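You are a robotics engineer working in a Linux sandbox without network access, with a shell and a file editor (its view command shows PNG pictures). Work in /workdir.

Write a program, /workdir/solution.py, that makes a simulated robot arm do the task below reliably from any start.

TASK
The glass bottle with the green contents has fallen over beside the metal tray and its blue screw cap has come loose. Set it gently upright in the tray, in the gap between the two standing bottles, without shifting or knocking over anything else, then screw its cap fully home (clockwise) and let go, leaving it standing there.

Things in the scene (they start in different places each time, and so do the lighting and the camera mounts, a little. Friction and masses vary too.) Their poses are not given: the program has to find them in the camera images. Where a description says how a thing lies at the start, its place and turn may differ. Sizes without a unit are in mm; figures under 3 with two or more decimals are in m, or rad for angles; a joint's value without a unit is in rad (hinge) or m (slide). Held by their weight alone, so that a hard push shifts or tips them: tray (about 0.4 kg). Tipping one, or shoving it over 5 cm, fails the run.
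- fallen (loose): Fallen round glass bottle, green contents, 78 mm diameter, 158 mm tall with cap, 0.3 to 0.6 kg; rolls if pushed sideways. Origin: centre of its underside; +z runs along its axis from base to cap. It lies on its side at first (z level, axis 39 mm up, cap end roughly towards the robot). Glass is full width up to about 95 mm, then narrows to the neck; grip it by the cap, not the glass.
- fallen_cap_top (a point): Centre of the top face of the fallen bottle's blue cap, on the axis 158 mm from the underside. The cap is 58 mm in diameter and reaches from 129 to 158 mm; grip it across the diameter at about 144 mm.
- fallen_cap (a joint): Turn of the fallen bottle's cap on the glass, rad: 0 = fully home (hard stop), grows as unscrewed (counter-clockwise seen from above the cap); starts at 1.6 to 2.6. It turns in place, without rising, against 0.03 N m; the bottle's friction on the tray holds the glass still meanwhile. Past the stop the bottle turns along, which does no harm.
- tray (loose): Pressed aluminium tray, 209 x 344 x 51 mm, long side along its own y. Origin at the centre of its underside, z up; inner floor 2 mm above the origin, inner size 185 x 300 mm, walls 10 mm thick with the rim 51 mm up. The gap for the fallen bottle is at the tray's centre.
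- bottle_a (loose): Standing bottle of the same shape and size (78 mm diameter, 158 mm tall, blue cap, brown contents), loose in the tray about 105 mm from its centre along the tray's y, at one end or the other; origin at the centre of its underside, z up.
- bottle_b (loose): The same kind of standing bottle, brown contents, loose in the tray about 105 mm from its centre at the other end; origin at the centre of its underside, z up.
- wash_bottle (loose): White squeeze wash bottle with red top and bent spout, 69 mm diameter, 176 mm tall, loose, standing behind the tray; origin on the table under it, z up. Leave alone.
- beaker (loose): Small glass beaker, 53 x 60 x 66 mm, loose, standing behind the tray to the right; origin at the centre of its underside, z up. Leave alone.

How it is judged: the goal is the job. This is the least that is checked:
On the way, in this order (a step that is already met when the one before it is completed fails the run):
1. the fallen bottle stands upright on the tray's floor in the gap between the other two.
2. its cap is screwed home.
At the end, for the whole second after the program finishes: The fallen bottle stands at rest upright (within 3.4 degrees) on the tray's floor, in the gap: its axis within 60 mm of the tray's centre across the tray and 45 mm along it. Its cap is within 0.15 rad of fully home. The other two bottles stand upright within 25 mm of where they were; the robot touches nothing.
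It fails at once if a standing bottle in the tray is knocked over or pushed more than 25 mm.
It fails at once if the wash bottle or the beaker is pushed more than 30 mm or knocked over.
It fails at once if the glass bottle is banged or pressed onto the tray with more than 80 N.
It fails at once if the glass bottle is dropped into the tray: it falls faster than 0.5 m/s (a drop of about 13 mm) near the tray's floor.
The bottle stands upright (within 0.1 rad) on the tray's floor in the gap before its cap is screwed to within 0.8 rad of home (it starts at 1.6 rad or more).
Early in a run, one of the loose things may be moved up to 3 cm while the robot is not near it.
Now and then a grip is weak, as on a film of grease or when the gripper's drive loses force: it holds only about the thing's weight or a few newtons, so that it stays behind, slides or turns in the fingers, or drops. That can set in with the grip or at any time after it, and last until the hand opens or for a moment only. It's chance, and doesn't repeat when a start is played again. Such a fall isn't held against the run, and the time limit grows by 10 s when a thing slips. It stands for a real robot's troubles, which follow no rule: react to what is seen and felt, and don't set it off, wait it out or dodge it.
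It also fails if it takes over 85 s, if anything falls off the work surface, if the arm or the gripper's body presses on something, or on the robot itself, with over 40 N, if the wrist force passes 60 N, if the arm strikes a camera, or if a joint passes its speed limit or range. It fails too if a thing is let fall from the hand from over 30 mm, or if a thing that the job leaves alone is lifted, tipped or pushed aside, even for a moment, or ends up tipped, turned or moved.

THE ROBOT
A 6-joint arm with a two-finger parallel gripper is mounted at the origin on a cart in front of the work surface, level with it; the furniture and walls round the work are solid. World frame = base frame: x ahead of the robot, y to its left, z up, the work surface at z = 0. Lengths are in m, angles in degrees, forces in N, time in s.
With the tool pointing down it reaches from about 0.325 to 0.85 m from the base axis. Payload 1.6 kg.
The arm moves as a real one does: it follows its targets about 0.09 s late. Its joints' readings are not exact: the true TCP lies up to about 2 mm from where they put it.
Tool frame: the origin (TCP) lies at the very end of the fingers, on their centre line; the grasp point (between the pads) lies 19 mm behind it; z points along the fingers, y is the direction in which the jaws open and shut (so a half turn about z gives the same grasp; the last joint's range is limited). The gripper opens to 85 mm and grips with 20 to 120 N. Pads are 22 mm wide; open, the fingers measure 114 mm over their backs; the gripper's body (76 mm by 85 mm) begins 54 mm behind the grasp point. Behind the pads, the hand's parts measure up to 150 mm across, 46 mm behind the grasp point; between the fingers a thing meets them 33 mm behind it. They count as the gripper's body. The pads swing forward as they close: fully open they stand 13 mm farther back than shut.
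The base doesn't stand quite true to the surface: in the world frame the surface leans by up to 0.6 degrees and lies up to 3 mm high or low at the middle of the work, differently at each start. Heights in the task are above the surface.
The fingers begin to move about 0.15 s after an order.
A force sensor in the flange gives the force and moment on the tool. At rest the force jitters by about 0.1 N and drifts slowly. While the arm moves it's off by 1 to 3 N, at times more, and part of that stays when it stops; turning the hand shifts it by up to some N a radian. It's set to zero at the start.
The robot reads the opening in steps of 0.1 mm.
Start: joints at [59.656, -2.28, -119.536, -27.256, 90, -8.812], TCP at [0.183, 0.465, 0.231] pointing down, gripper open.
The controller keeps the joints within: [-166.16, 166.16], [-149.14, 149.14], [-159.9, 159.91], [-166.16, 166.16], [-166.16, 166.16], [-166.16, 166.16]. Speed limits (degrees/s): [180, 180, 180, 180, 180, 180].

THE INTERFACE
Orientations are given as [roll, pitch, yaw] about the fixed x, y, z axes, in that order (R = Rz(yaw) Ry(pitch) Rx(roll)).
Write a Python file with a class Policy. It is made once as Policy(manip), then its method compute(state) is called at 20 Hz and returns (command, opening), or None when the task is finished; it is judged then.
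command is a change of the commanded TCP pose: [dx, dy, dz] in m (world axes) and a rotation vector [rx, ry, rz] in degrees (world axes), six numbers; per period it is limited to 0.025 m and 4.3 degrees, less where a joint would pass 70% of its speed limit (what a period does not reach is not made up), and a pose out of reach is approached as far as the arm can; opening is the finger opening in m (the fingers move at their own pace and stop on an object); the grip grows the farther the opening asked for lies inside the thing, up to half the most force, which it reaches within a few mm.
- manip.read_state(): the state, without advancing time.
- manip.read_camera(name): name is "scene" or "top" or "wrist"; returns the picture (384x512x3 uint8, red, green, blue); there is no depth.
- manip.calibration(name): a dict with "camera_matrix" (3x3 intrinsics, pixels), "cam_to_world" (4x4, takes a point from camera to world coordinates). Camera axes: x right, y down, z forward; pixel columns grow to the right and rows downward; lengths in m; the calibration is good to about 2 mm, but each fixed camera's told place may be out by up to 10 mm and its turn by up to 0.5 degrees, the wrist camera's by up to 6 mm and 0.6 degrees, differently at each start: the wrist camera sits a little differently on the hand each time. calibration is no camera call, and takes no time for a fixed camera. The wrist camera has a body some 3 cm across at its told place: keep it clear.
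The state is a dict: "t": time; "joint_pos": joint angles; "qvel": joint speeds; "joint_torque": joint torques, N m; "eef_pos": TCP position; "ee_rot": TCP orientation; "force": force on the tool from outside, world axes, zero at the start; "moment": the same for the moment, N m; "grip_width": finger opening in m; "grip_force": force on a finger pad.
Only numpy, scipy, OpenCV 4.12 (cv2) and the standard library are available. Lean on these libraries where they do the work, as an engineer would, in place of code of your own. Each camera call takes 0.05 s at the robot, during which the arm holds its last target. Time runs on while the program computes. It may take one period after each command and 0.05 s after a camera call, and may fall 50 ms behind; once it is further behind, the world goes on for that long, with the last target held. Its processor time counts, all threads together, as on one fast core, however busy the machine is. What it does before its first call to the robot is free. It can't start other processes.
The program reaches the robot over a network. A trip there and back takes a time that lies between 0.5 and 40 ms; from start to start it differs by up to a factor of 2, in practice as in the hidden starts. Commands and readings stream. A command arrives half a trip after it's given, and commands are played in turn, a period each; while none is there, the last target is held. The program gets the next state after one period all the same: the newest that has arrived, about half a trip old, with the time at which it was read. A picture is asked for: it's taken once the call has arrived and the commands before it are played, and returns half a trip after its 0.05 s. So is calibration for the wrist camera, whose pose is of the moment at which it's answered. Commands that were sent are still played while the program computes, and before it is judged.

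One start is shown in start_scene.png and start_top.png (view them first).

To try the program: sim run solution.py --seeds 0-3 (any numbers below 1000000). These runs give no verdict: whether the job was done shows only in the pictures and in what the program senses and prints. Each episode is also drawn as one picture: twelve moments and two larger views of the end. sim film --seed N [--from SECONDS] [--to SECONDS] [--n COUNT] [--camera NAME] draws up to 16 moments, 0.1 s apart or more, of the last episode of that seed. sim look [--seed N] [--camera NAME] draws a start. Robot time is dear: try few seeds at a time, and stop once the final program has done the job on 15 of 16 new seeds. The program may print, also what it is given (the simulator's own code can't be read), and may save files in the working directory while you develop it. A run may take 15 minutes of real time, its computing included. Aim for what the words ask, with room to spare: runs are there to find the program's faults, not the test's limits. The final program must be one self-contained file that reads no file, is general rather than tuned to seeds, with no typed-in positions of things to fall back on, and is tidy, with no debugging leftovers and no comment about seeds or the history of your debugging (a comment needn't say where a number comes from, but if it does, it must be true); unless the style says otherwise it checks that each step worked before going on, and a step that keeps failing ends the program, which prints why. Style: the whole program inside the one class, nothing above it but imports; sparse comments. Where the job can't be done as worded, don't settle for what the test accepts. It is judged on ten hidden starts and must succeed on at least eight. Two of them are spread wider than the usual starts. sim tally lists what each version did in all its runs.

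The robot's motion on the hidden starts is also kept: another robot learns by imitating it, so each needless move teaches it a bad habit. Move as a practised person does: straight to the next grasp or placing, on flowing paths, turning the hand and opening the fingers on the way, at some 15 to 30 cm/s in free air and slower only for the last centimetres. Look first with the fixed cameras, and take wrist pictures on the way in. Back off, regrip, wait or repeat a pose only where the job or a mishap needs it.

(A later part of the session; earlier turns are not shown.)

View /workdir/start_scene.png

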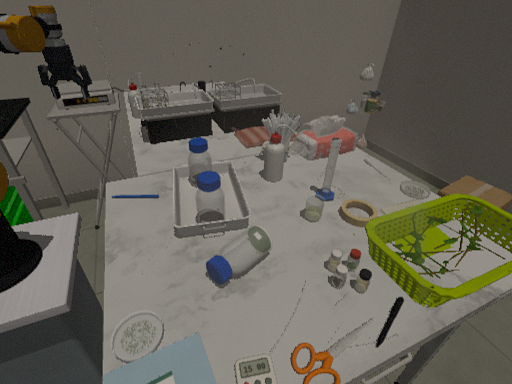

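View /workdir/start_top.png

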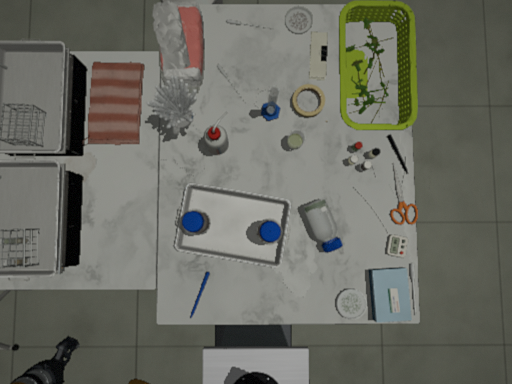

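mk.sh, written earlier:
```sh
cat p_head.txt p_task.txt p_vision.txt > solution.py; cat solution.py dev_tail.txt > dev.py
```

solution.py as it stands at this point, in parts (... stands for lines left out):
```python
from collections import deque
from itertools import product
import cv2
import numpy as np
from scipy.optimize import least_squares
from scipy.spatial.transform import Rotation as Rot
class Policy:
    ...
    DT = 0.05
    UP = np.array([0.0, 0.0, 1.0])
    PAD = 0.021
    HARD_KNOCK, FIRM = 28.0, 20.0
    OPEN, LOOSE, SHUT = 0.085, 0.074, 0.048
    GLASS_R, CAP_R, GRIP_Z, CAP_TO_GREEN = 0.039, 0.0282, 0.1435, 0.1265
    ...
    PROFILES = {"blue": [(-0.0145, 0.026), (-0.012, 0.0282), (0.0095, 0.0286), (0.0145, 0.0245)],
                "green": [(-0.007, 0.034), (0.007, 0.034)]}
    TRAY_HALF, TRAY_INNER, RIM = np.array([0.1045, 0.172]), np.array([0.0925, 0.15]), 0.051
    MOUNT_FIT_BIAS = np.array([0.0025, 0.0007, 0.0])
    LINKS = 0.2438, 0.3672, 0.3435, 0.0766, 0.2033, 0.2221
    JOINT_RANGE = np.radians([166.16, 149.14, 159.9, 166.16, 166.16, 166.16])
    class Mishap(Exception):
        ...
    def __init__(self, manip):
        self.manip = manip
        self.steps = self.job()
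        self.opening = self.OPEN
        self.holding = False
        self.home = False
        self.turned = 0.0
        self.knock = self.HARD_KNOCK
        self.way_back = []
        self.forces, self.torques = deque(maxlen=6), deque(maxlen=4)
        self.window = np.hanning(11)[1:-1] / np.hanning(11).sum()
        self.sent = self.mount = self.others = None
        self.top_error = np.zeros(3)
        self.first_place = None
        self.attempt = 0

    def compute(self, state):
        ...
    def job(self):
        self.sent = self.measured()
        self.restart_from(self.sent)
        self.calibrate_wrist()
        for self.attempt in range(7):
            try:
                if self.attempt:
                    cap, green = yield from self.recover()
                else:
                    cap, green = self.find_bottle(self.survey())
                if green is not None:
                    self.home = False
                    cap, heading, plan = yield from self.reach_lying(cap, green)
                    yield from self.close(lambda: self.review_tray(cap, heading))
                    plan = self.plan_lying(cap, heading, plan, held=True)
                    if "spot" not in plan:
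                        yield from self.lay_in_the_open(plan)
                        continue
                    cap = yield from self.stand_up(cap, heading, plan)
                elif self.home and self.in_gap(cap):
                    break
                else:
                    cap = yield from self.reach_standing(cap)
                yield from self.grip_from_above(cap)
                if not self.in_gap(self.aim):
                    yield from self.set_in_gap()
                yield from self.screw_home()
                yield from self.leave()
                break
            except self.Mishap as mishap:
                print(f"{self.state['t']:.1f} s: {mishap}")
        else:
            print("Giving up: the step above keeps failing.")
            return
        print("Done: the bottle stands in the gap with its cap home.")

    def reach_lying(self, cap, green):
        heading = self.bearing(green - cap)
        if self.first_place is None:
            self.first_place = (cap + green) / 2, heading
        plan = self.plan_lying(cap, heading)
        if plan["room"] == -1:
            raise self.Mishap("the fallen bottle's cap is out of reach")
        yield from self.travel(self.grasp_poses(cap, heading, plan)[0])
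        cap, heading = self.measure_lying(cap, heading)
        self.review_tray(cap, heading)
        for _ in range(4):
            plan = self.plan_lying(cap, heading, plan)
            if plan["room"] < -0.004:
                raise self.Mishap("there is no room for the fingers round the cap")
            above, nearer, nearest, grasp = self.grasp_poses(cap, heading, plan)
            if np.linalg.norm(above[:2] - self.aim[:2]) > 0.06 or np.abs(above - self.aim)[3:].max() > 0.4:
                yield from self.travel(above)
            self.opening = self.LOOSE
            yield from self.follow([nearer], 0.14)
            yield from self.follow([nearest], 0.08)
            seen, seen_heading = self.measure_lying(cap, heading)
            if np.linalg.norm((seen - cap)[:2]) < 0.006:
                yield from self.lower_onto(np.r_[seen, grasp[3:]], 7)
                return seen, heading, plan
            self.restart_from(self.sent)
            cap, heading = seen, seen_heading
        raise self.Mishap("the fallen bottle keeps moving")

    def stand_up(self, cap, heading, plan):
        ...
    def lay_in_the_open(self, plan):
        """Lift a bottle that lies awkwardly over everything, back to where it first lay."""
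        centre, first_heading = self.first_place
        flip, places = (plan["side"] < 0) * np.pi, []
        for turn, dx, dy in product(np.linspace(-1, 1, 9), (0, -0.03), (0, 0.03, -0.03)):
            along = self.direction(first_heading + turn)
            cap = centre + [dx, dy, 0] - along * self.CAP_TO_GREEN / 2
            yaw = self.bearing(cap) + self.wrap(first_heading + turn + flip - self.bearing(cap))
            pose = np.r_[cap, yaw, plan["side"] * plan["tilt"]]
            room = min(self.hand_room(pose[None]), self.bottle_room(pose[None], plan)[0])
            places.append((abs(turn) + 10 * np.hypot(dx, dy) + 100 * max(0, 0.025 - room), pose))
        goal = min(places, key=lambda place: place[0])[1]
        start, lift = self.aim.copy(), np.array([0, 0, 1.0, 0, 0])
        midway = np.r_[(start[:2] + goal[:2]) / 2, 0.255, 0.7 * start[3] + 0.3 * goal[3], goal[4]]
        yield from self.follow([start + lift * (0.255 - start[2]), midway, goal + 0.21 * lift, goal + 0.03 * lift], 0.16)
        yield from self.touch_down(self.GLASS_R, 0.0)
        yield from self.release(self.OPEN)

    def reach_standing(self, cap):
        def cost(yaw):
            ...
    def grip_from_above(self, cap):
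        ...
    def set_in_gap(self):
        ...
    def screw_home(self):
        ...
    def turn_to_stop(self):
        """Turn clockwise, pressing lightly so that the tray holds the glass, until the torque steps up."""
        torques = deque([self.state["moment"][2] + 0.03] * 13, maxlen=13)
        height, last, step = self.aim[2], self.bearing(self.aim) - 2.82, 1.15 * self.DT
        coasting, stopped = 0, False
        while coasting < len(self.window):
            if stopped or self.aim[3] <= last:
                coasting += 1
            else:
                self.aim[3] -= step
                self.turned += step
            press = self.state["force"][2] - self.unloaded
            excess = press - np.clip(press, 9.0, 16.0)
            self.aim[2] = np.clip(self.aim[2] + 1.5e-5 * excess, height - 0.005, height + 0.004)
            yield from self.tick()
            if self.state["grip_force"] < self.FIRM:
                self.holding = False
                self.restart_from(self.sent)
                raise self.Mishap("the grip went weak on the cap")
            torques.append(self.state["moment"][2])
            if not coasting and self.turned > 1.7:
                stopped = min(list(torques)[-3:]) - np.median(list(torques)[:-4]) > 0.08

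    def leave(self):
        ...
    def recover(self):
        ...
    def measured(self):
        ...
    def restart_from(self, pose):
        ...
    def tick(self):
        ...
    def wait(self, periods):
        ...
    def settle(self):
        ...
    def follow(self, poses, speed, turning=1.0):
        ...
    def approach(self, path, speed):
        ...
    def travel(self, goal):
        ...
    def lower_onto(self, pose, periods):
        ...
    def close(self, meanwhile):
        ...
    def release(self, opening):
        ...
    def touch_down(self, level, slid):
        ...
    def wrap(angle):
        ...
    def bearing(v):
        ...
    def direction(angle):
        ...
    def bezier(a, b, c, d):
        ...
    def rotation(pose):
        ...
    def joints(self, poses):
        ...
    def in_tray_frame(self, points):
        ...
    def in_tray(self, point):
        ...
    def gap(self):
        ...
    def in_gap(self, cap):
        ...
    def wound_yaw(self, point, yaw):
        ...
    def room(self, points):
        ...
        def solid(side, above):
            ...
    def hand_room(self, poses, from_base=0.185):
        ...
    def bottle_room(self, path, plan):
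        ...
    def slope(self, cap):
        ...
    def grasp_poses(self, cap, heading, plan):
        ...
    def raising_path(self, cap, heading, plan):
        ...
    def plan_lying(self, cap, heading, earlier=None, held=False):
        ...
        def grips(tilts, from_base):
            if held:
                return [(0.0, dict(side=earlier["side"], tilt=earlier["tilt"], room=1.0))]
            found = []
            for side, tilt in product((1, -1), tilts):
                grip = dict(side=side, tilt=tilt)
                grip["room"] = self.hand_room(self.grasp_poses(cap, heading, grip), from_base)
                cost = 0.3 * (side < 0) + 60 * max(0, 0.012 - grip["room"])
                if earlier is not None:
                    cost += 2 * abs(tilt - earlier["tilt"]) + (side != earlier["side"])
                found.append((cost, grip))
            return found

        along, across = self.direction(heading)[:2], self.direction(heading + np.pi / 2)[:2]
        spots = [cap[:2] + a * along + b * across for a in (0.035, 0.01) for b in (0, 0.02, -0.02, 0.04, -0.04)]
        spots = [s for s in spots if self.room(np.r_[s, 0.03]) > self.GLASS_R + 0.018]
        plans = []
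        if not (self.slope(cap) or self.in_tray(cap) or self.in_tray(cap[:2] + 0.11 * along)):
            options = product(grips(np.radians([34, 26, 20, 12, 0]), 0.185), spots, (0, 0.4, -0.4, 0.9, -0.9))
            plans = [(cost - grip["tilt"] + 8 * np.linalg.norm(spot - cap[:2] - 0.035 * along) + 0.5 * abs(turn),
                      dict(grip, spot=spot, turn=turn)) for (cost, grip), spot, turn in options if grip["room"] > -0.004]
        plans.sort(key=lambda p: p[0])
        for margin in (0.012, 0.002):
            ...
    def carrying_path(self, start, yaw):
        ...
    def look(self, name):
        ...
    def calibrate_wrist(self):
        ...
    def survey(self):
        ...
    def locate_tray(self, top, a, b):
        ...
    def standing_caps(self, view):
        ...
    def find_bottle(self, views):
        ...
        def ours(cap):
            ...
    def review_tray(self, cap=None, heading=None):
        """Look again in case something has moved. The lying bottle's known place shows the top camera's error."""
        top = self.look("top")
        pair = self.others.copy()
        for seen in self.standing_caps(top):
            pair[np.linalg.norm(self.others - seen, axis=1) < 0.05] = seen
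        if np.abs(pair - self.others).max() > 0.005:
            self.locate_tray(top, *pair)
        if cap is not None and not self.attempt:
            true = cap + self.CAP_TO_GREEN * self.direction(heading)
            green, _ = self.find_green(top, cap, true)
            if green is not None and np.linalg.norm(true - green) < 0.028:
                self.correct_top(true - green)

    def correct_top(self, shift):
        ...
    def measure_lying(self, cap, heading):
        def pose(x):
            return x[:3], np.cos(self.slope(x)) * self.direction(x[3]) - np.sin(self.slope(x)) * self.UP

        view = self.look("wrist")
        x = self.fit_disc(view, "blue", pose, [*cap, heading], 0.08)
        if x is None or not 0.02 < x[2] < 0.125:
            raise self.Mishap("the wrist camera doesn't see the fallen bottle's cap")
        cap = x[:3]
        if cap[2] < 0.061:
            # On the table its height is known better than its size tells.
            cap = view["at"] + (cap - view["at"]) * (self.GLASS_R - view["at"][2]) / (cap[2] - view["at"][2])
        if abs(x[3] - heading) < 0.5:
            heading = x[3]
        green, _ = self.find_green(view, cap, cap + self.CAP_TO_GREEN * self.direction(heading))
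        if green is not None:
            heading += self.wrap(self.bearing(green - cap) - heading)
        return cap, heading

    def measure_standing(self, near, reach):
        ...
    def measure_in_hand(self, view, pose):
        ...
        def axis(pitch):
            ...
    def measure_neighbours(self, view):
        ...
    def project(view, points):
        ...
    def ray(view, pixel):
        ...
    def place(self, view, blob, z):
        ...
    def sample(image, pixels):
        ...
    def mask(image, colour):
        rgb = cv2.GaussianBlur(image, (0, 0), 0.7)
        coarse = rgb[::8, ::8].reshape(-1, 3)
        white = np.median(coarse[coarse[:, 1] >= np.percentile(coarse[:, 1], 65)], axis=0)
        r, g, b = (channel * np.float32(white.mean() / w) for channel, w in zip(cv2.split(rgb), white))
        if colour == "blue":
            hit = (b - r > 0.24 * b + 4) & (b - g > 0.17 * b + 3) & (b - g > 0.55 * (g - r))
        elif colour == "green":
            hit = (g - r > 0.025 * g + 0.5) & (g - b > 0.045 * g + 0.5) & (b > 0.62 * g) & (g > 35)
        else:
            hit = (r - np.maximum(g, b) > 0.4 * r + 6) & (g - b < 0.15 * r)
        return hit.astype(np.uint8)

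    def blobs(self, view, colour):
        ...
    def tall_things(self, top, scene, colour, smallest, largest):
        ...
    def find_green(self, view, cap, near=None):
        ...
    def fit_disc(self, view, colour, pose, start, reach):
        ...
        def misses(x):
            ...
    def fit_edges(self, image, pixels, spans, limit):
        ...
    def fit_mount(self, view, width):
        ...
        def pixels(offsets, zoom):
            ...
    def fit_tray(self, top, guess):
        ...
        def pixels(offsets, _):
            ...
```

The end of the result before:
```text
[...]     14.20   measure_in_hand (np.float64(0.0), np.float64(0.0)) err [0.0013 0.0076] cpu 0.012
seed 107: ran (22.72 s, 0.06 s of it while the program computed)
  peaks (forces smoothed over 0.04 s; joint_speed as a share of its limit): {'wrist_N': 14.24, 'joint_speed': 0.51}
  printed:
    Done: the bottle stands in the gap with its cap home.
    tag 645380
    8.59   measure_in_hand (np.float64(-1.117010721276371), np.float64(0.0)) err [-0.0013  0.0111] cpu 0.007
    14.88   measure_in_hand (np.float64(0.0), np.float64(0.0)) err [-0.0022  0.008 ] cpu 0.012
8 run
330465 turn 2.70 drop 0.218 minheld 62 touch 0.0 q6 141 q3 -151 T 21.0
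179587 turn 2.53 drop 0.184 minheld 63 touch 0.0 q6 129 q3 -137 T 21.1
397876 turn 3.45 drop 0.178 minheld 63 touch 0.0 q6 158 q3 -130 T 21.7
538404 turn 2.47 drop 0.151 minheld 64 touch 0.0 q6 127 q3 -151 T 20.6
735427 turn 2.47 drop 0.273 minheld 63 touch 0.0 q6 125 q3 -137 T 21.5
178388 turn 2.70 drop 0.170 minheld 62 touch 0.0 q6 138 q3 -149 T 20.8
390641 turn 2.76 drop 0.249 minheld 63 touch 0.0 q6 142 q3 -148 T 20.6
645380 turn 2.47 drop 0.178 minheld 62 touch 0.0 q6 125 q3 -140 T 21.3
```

```bash
cd /workdir; python3 - <<'E'
import pickle,cv2,numpy as np
from solution import Policy
np.set_printoptions(precision=4,suppress=True,linewidth=200)
P=Policy.__new__(Policy)
log,pics,text=pickle.load(open('d/r330465.pkl','rb'));print(text[:900])
ims=[]
for v in [p for p in pics if p['name']=='top'][:3]:
    v=dict(v,blobs={});im=v['image'][:,:,::-1];m=np.dstack([P.mask(v['image'],'blue'),P.mask(v['image'],'green'),0*im[...,0]])*255
    ims.append(np.vstack([cv2.resize(x[150:310,260:420],(400,400),interpolation=cv2.INTER_NEAREST) for x in(im,m)]))
    print([P.place(v,b,.039) for b in P.blobs(v,'green') if np.linalg.norm(P.place(v,b,.039)[0][:2]-[.55,-.25])<.12])
cv2.imwrite('a.png',np.hstack(ims))
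E
python3 show.py 735427 >/dev/null; cp a.png c.png; python3 - <<'E'
import pickle,cv2,numpy as np
from solution import Policy
P=Policy.__new__(Policy)
log,pics,text=pickle.load(open('d/r330465.pkl','rb'))
ims=[]
for v in [p for p in pics if p['name']=='top'][:3]:
    im=v['image'][:,:,::-1];m=np.dstack([P.mask(v['image'],'blue'),P.mask(v['image'],'green'),0*im[...,0]])*255
    ims.append(np.vstack([cv2.resize(x[150:310,260:420],(400,400),interpolation=cv2.INTER_NEAREST) for x in(im,m)]))
cv2.imwrite('a.png',np.hstack(ims))
E
```

View /workdir/a.png

View /workdir/b.png

```text
0.00   fit_mount (array([ 0.004 , -0.0004,  0.0008]), np.float32(0.47185847)) err [0. 0.] cpu 0.023
0.00   find_bottle (array([ 0.3775, -0.2874,  0.039 ]), array([ 0.5055, -0.2883,  0.039 ])) err [0. 0.] cpu 0.004
0.00 reach_lying [ 0.1826  0.465   0.2518  1.1961 -0.0022]
0.00   plan_lying {'side': 1, 'tilt': np.float64(0.4537856055185257), 'room': np.float64(0.02409351258793352), 'spot': array([ 0.4125, -0.2877]), 'turn': 0} err [0. 0.] cpu 0.008
3.87   measure_lying (array([ 0.3888, -0.251 ,  0.039 ]), np.float64(-0.022093419339329446)) err [0. 0.] cpu 0.019
3.87   review_tray None err [0. 0.] cpu 0.008
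3.87   plan_lying {'side': 1, 'tilt': np.float64(0.4537856055185257), 'room': np.float64(0.007377980736326034), 'spot': array([ 0.4238, -0.2518]), 'turn': 0} err [0. 0.] cpu 0.008
5.05   measure_lying (array([ 0.3899, -0.249 ,  0.039 ]), np.float64(-0.1920365030798219)) err [0. 0.] cpu 
[(array([ 0.5055, -0.2883,  0.039 ]), np.float64(0.02641108334894254), np.float64(0.06383105679115089))]
[(array([ 0.5157, -0.241 ,  0.039 ]), np.float64(0.012894634240760466), np.float64(0.01823576662512395))]
[(array([ 0.5159, -0.2917,  0.039 ]), np.float64(0.010540228691049232), np.float64(0.012170807744194982)), (array([ 0.5168, -0.2432,  0.039 ]), np.float64(0.011168709418336442), np.float64(0.015198688422411661))]
```

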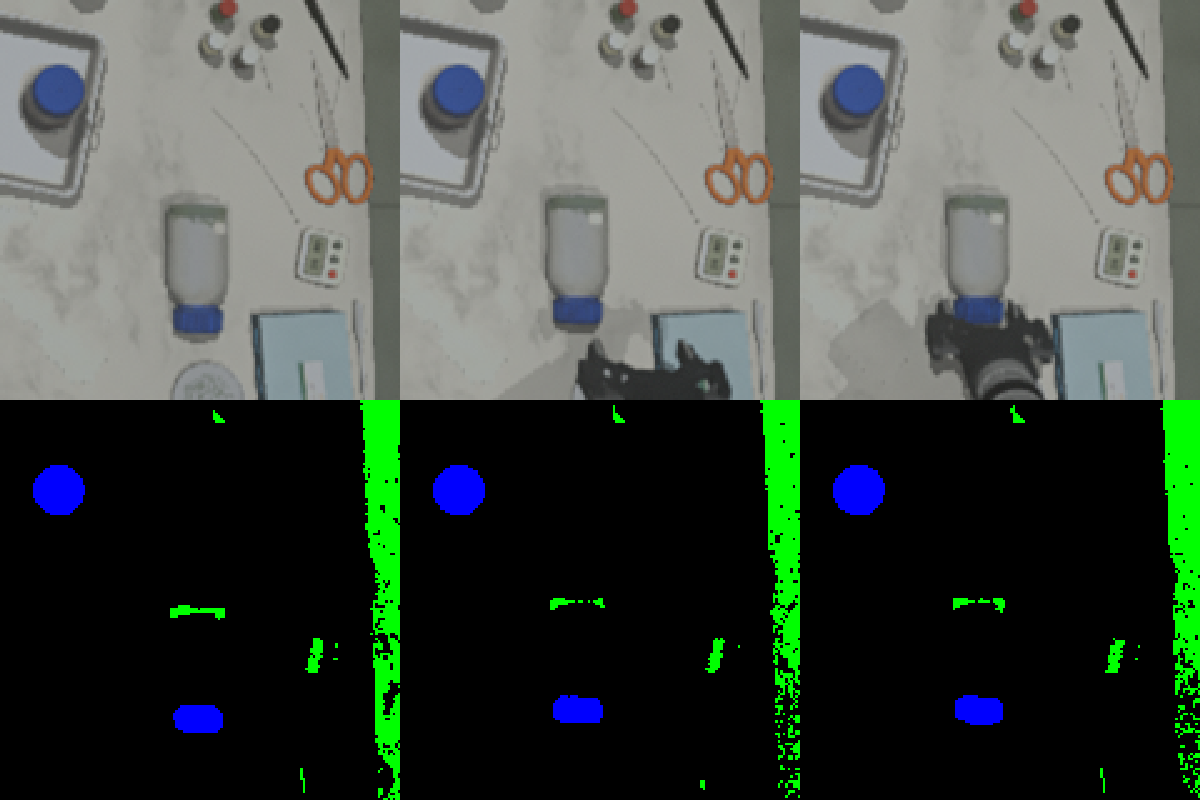

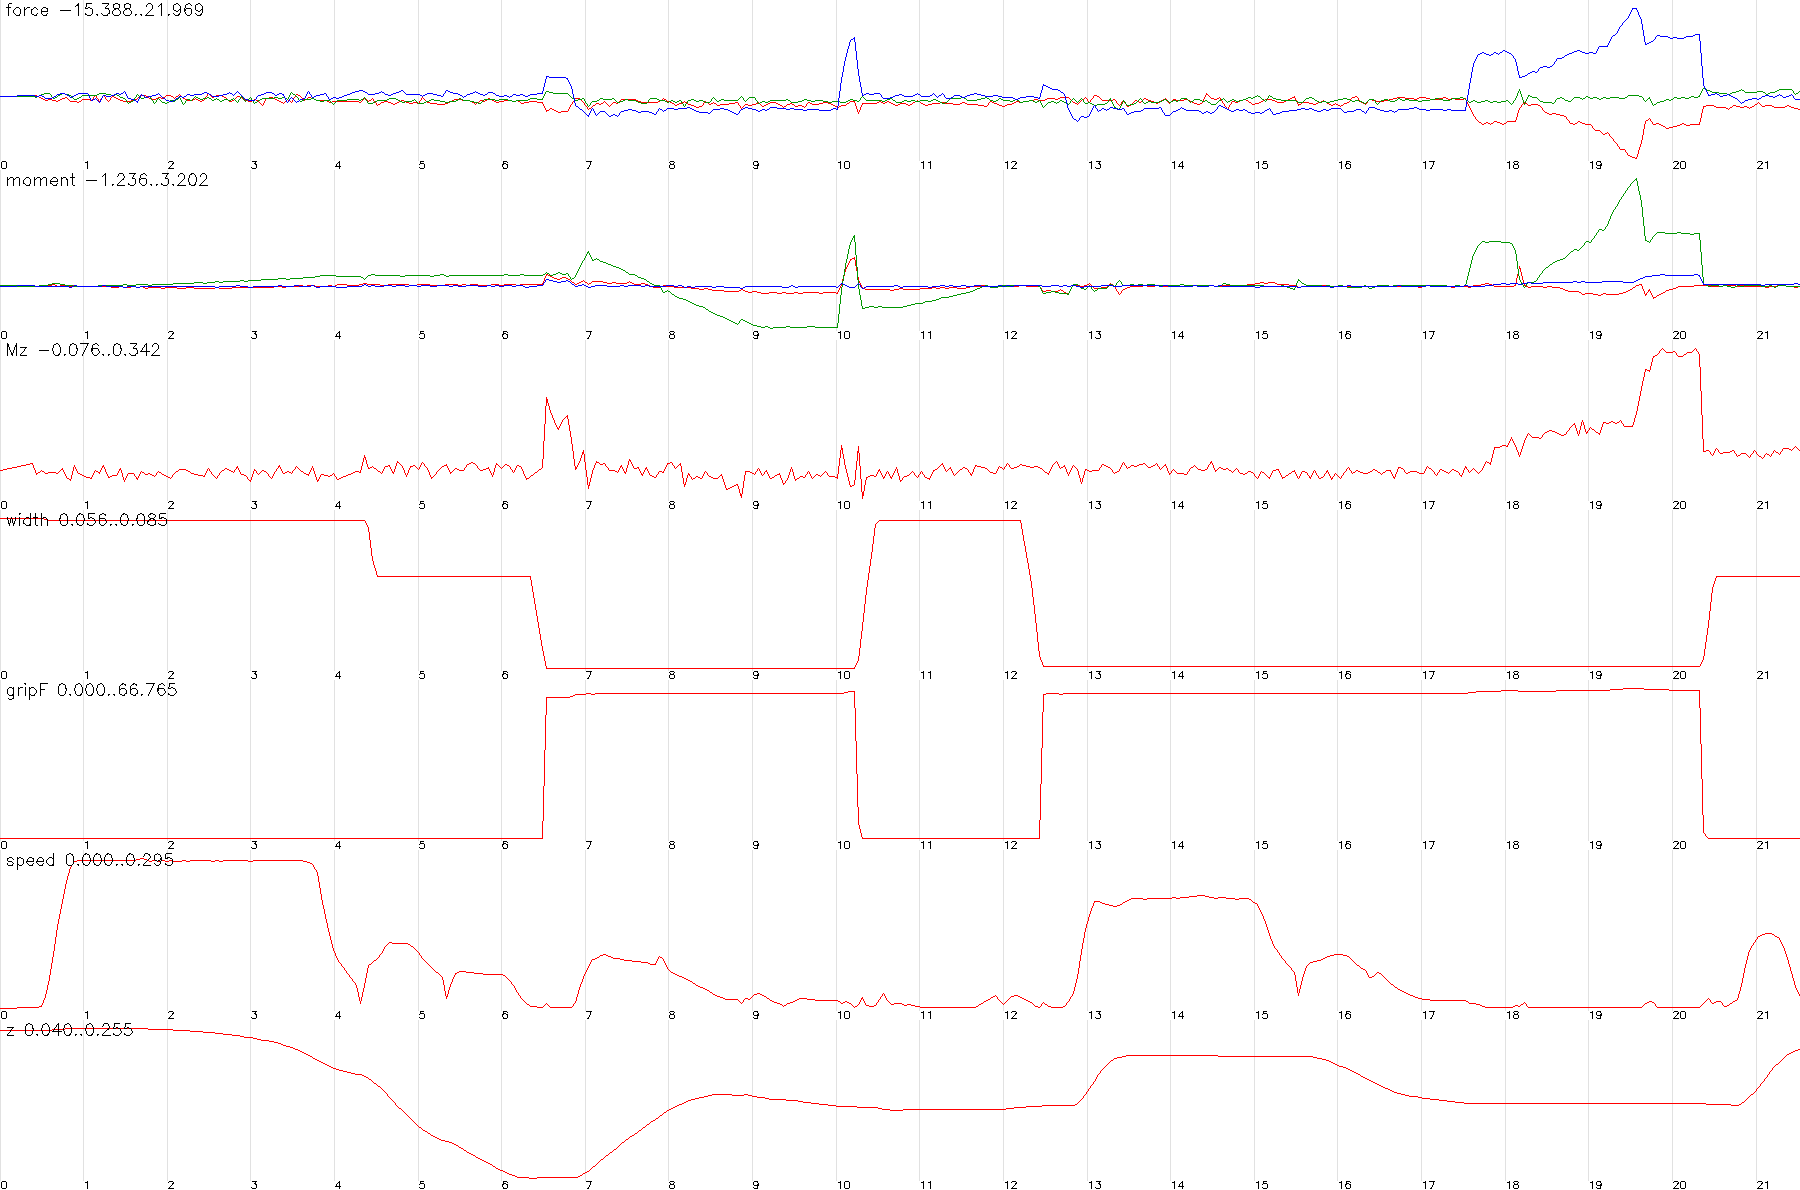

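```bash
cd /workdir; python3 - <<'E'
s=open('solution.py').read()
def sub(a,b):
    global s
    assert a in s,a
    s=s.replace(a,b)
sub("hit = (g - r > 0.025 * g + 0.5) & (g - b > 0.045 * g + 0.5) & (b > 0.62 * g) & (g > 35)","hit = (g - r > 0.025 * g) & (g - b > 0.01 * g) & (2 * g - r - b > 0.07 * g + 1) & (b > 0.62 * g) & (g > 35)")
sub('''            seen, seen_heading = self.measure_lying(cap, heading)
''','''            seen, _ = self.measure_lying(cap, heading)
''')
sub("            cap, heading = seen, seen_heading\n","            cap = seen\n")
sub("        height, last, step = self.aim[2], self.bearing(self.aim) - 2.82, 1.15 * self.DT\n","        height, step = self.aim[2], 1.15 * self.DT\n        last = max(self.bearing(self.aim) - 2.82, self.aim[3] - 3.0)\n")
sub('''        yield from self.follow([start + lift * (0.255 - start[2]), midway, goal + 0.21 * lift, goal + 0.03 * lift], 0.16)
''','''        path = [start + lift * (0.255 - start[2]), midway, goal + 0.21 * lift, goal + 0.03 * lift]
        yield from self.follow(path, 0.16)
''')
sub('''                      dict(grip, spot=spot, turn=turn)) for (cost, grip), spot, turn in options if grip["room"] > -0.004]
''','''                      dict(grip, spot=spot, turn=turn))
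                     for (cost, grip), spot, turn in options if grip["room"] > -0.004]
''')
sub("        for self.attempt in range(7):\n            try:\n                if self.attempt:","        for attempt in range(7):\n            self.first_try = attempt == 0\n            try:\n                if attempt:")
sub("        self.attempt = 0\n","        self.first_try = True\n")
sub("if cap is not None and not self.attempt:","if cap is not None and self.first_try:")
sub("        for _ in range(4):\n            plan = self.plan_lying","        for _ in range(4):\n            plan = self.plan_lying")
open('solution.py','w').write(s)
E
sh mk.sh; awk 'length>120{print FILENAME": "FNR}' solution.py; python3 tv.py > o2.txt; grep -c "tilt 1" o2.txt; grep -E "Mishap|Error" o2.txt; grep -o "green \[.*\] 0.1[0-9]* tilt" o2.txt | sort | sed -n '1,3p;$p'; python3 - <<'E'
import pickle,glob,numpy as np,re
from solution import Policy
np.set_printoptions(precision=4,suppress=True,linewidth=200)
P=Policy.__new__(Policy);bad=0;n=0;hs=[];ih=[]
for f in glob.glob('d/r*.pkl'):
    log,pics,text=pickle.load(open(f,'rb'))
    W=[p for p in pics if p['name']=='wrist' and p.get('fits') and p['phase']=='reach_lying']
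    if not W: continue
    w=dict(W[0],blobs={});c,ax=w['fits'][0][2:];c=w['at']+(c-w['at'])*(.039-w['at'][2])/(c[2]-w['at'][2])
    h=float(re.search(r'measure_lying .*?float64\(([-0-9.e]+)',text).group(1))
    g,_=P.find_green(w,c,c+.1265*P.direction(h));hs.append(None if g is None else round(float(np.degrees(P.bearing(g-c)-h)),1))
    t=dict([p for p in pics if p['name']=='top'][1],blobs={});true=c+.1265*P.direction(h)
    g,_=P.find_green(t,c,true);n+=1;bad+=g is None
    if '330465' in f: print('100:',true-g)
print(n,bad,hs)
E
```

```text
48
green [0.028 0.065] 0.127 tilt
green [0.029 0.061] 0.129 tilt
green [0.03  0.066] 0.128 tilt
green [0.039 0.068] 0.125 tilt
100: [0.0003 0.0107 0.    ]
16 0 [-0.0, 0.4, -0.1, 0.0, -0.1, -0.1, -0.0, -0.0, -0.0, -0.1, -0.2, -0.0, None, -0.1, -0.0, -0.1]
```

```bash
cd /workdir; python3 - <<'E'
import pickle,glob,numpy as np,re,cv2
from scipy.spatial.transform import Rotation as Ro
from solution import Policy
np.set_printoptions(precision=4,suppress=True,linewidth=200)
P=Policy.__new__(Policy);o=[]
for f in sorted(glob.glob('d/r*.pkl')):
    log,pics,text=pickle.load(open(f,'rb'))
    for v in pics:
        if v['name']=='wrist' and v['phase'] in('stand_up','set_in_gap') and v.get('fits') and isinstance(v['fits'][-1][0],dict):
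            w=v['fits'][-1][0]
            if np.linalg.norm(w['at'])>.2: continue
            P.mount=dict(R=w['R'],at=w['at']-P.PAD*P.UP)
            m=re.search(r'%.2f   measure_in_hand \(np.float64\(([-0-9.e]+)'%v['t'],text)
            if not m: continue
            p0=float(m.group(1));p,s=P.measure_in_hand(dict(v,blobs={}),np.r_[0,0,0,0,p0]);o.append((round(p-p0,2),round(float(s),3)))
    W=[p for p in pics if p['name']=='wrist' and p.get('fits') and p['phase']=='reach_lying']
    if W:
        w=dict(W[0],blobs={});c,ax=w['fits'][0][2:];c=w['at']+(c-w['at'])*(.039-w['at'][2])/(c[2]-w['at'][2])
        if P.find_green(w,c)[0] is None:
            print(f,c,P.bearing(ax),re.search(r'measure_lying.*',text).group(0),[P.place(w,b,.039) for b in P.blobs(w,'green') if b[2]>300]);cv2.imwrite('a.png',np.hstack([w['image'][:,:,::-1],np.dstack([P.mask(w['image'],'green')*255]*3)]))
print(len(o),[x for x in o if x!=(0,0)])
E
```

View /workdir/a.png

```text
d/r390641.pkl [ 0.4279 -0.1987  0.039 ] -0.014119155386429117 measure_lying (array([ 0.4279, -0.1987,  0.039 ]), np.float64(-0.014119155386429117)) err [0. 0.] cpu 0.017 [(array([ 0.3062, -0.3942,  0.039 ]), np.float64(0.01689351860976305), np.float64(0.04350122287102548)), (array([ 0.5414, -0.1902,  0.039 ]), np.float64(0.01496569838890072), np.float64(0.033481063647391625))]
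47 []
```

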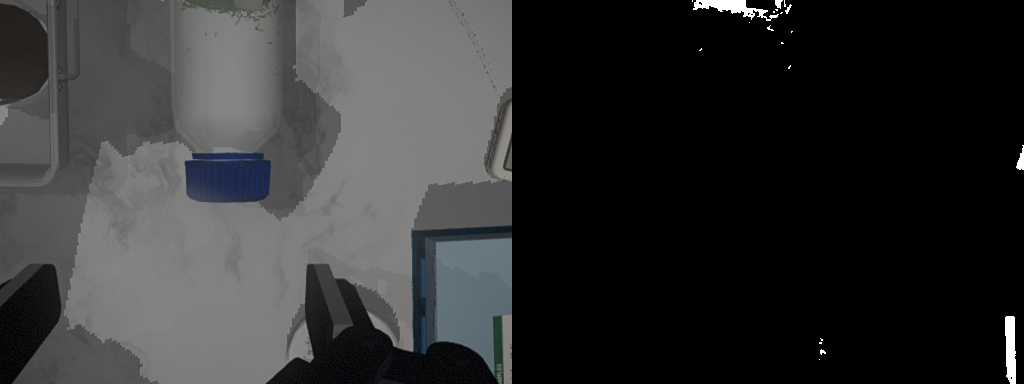

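```bash
cd /workdir; python3 - <<'E'
s=open('solution.py').read()
a='''        green, _ = self.find_green(view, cap, cap + self.CAP_TO_GREEN * self.direction(heading))
        if green is not None:
'''
assert a in s
s=s.replace(a,'''        green, miss = self.find_green(view, cap, cap + self.CAP_TO_GREEN * self.direction(heading))
        if miss < 0.015:
''')
open('solution.py','w').write(s)
E
sim run solution.py --seeds 5000-5007 | grep -v "printed:"
```

```bash
cd /workdir; sim run solution.py --seeds 5008-5015 | grep -v "printed:"
```

```text
seed 5000: ran (21.8 s, 0.07 s of it while the program computed)
  peaks (forces smoothed over 0.04 s; joint_speed as a share of its limit): {'wrist_N': 12.53, 'joint_speed': 0.51}
    Done: the bottle stands in the gap with its cap home.
seed 5001: ran (22.24 s, 0.05 s of it while the program computed)
  peaks (forces smoothed over 0.04 s; joint_speed as a share of its limit): {'wrist_N': 16.07, 'joint_speed': 0.35}
    Done: the bottle stands in the gap with its cap home.
seed 5002: ran (21.49 s, 0.06 s of it while the program computed)
  peaks (forces smoothed over 0.04 s; joint_speed as a share of its limit): {'wrist_N': 14.85, 'joint_speed': 0.5}
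    Done: the bottle stands in the gap with its cap home.
seed 5003: ran (21.92 s, 0.05 s of it while the program computed)
  peaks (forces smoothed over 0.04 s; joint_speed as a share of its limit): {'wrist_N': 22.01, 'joint_speed': 0.49}
    Done: the bottle stands in the gap with its cap home.
seed 5004: ran (22.21 s, 0.05 s of it while the program computed)
  peaks (forces smoothed over 0.04 s; joint_speed as a share of its limit): {'wrist_N': 17.17, 'joint_speed': 0.51}
    Done: the bottle stands in the gap with its cap home.
seed 5005: ran (22.52 s, 0.07 s of it while the program computed)
  peaks (forces smoothed over 0.04 s; joint_speed as a share of its limit): {'wrist_N': 19.58, 'joint_speed': 0.5}
    Done: the bottle stands in the gap with its cap home.
seed 5006: ran (22.92 s, 0.07 s of it while the program computed)
  peaks (forces smoothed over 0.04 s; joint_speed as a share of its limit): {'wrist_N': 13.26, 'joint_speed': 0.44}
    Done: the bottle stands in the gap with its cap home.
seed 5007: ran (21.34 s, 0.07 s of it while the program computed)
  peaks (forces smoothed over 0.04 s; joint_speed as a share of its limit): {'wrist_N': 10.13, 'joint_speed': 0.5}
    Done: the bottle stands in the gap with its cap home.
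seed 5000 drawn, picture: /workdir/pics/film_107_5000.png
seed 5001 drawn, picture: /workdir/pics/film_107_5001.png
seed 5002 drawn, picture: /workdir/pics/film_107_5002.png
seed 5003 drawn, picture: /workdir/pics/film_107_5003.png
seed 5004 drawn, picture: /workdir/pics/film_107_5004.png
seed 5005 drawn, picture: /workdir/pics/film_107_5005.png
seed 5006 drawn, picture: /workdir/pics/film_107_5006.png
seed 5007 drawn, picture: /workdir/pics/film_107_5007.png
8 run
```

```text
seed 5008: ran (23.77 s, 0.07 s of it while the program computed)
  peaks (forces smoothed over 0.04 s; joint_speed as a share of its limit): {'wrist_N': 18.76, 'joint_speed': 0.49}
    Done: the bottle stands in the gap with its cap home.
seed 5009: ran (22.41 s, 0.06 s of it while the program computed)
  peaks (forces smoothed over 0.04 s; joint_speed as a share of its limit): {'wrist_N': 15.66, 'joint_speed': 0.51}
    Done: the bottle stands in the gap with its cap home.
seed 5010: ran (21.91 s, 0.06 s of it while the program computed)
  peaks (forces smoothed over 0.04 s; joint_speed as a share of its limit): {'wrist_N': 15.56, 'joint_speed': 0.44}
    Done: the bottle stands in the gap with its cap home.
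seed 5011: ran (22.72 s, 0.07 s of it while the program computed)
  peaks (forces smoothed over 0.04 s; joint_speed as a share of its limit): {'wrist_N': 13.1, 'joint_speed': 0.5}
    Done: the bottle stands in the gap with its cap home.
seed 5012: ran (22.66 s, 0.05 s of it while the program computed)
  peaks (forces smoothed over 0.04 s; joint_speed as a share of its limit): {'wrist_N': 14.01, 'joint_speed': 0.51}
    Done: the bottle stands in the gap with its cap home.
seed 5013: ran (22.05 s, 0.05 s of it while the program computed)
  peaks (forces smoothed over 0.04 s; joint_speed as a share of its limit): {'wrist_N': 13.4, 'joint_speed': 0.51}
    Done: the bottle stands in the gap with its cap home.
seed 5014: ran (22.53 s, 0.05 s of it while the program computed)
  peaks (forces smoothed over 0.04 s; joint_speed as a share of its limit): {'wrist_N': 11.77, 'joint_speed': 0.51}
    Done: the bottle stands in the gap with its cap home.
seed 5015: ran (22.62 s, 0.06 s of it while the program computed)
  peaks (forces smoothed over 0.04 s; joint_speed as a share of its limit): {'wrist_N': 10.43, 'joint_speed': 0.51}
    Done: the bottle stands in the gap with its cap home.
seed 5008 drawn, picture: /workdir/pics/film_115_5008.png
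seed 5009 drawn, picture: /workdir/pics/film_115_5009.png
seed 5010 drawn, picture: /workdir/pics/film_115_5010.png
seed 5011 drawn, picture: /workdir/pics/film_115_5011.png
seed 5012 drawn, picture: /workdir/pics/film_115_5012.png
seed 5013 drawn, picture: /workdir/pics/film_115_5013.png
seed 5014 drawn, picture: /workdir/pics/film_115_5014.png
seed 5015 drawn, picture: /workdir/pics/film_115_5015.png
8 run
```

```bash
cd /workdir; python3 - <<'E'
import cv2,glob,numpy as np
t=[]
for f in sorted(glob.glob('pics/film_1[01]*_50*.png'),key=lambda f:f[-8:]):
    im=cv2.imread(f)
    z=lambda x:cv2.resize(x[60:180,80:220],(245,210),interpolation=cv2.INTER_CUBIC)
    a=np.hstack([z(im[0:225,0:300]),z(im[450:675,900:1200])])
    b=np.hstack([cv2.resize(im[675:,:600],(280,210),interpolation=cv2.INTER_AREA),cv2.resize(im[675+140:675+350,770:980],(210,210))])
    x=np.vstack([a,b]);cv2.putText(x,f[-8:-4],(4,18),0,.6,(0,0,255),2);t.append(np.pad(x,((0,6),(0,6),(0,0))))
cv2.imwrite('a.png',np.vstack([np.hstack(t[i:i+4]) for i in range(0,16,4)]))
E
sim tally | tail -20; grep -n "#" solution.py | grep -v -- "-----"; python3 -m pyflakes solution.py 2>&1 | head -3; wc -l solution.py
```

View /workdir/a.png

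```text
versions 1-1: 16 runs
version 2, e1.py: 1 runs, on seeds 0; peak wrist force 1 N, highest fall 0 mm, largest shift of a thing to be left alone 0 mm
version 3, dev.py: 1 runs, on seeds 0; peak wrist force 14 N, highest fall 0 mm, largest shift of a thing to be left alone 0 mm
version 4, dev.py: 4 runs, on seeds 1-4; peak wrist force 26 N, highest fall 0 mm, largest shift of a thing to be left alone 0 mm
version 5, dev.py: 8 runs, on seeds 5-12; peak wrist force 30 N, highest fall 0 mm, largest shift of a thing to be left alone 0 mm
version 6, dev.py: 8 runs, on seeds 13-20; peak wrist force 26 N, highest fall 0 mm, largest shift of a thing to be left alone 0 mm
version 7, cap.py: 32 runs, on seeds 20-51; peak wrist force 0 N, highest fall 0 mm, largest shift of a thing to be left alone 0 mm
version 8, dev.py: 4 runs, on seeds 15,20,23,33; peak wrist force 18 N, highest fall 0 mm, largest shift of a thing to be left alone 0 mm
version 9, inj.py: 8 runs, on seeds 13-15,17-18,20,23,33; peak wrist force 23 N, highest fall 41 mm, largest shift of a thing to be left alone 2 mm
version 10, inj.py: 7 runs, on seeds 13-15,17,20,23,33; peak wrist force 42 N, highest fall 49 mm, largest shift of a thing to be left alone 3 mm
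version 11, inj.py: 2 runs, on seeds 14,20; peak wrist force 15 N, highest fall 15 mm, largest shift of a thing to be left alone 0 mm
version 12, dev.py: 8 runs, on seeds 100-107; peak wrist force 26 N, highest fall 0 mm, largest shift of a thing to be left alone 0 mm
version 13, solution.py as it stands: 16 runs, on seeds 5000-5015; peak wrist force 22 N, highest fall 0 mm, largest shift of a thing to be left alone 0 mm
23:    # The cap and the contents as rings: height from the centre towards the bottle's foot, radius.
195:        # Only a cap at its stop bears much more torque than its own friction.
465:        # Fingers, linkages, body, wrist and camera as balls: x, y, z, radius.
566:            # The picture is one period older than the state that follows it.
650:            # On the table its height is known better than its size tells.
781:        # Leave out where the outline meets the picture's border or the dark fingers.
853 solution.py
```

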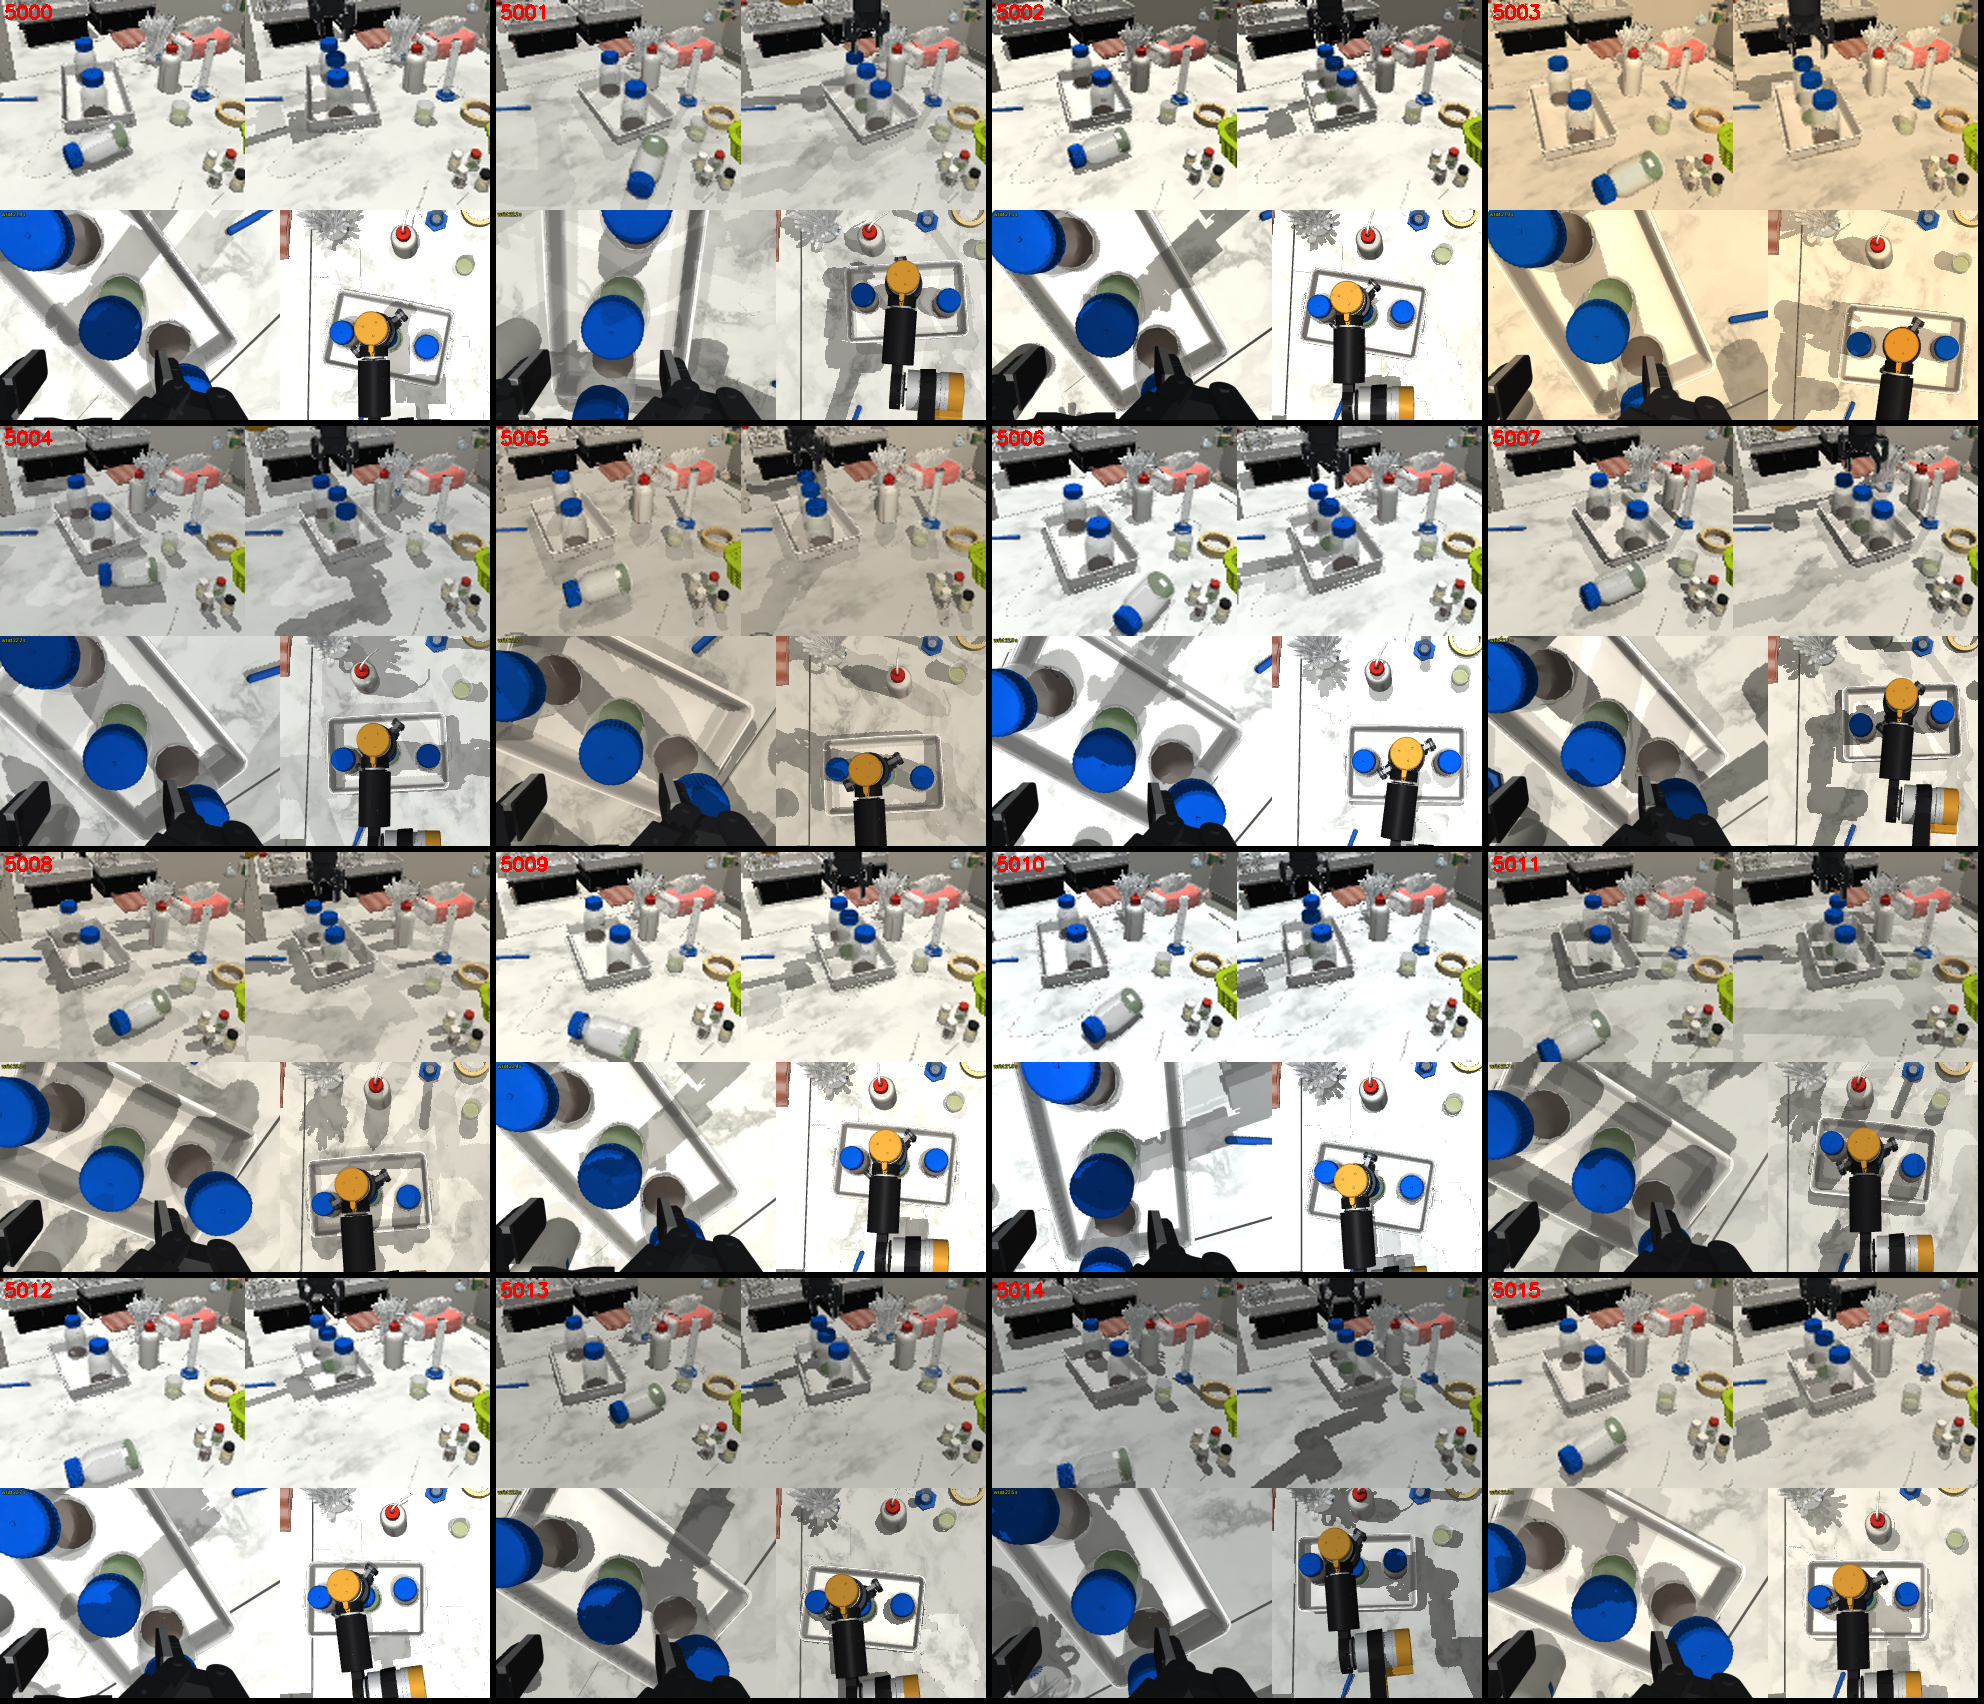

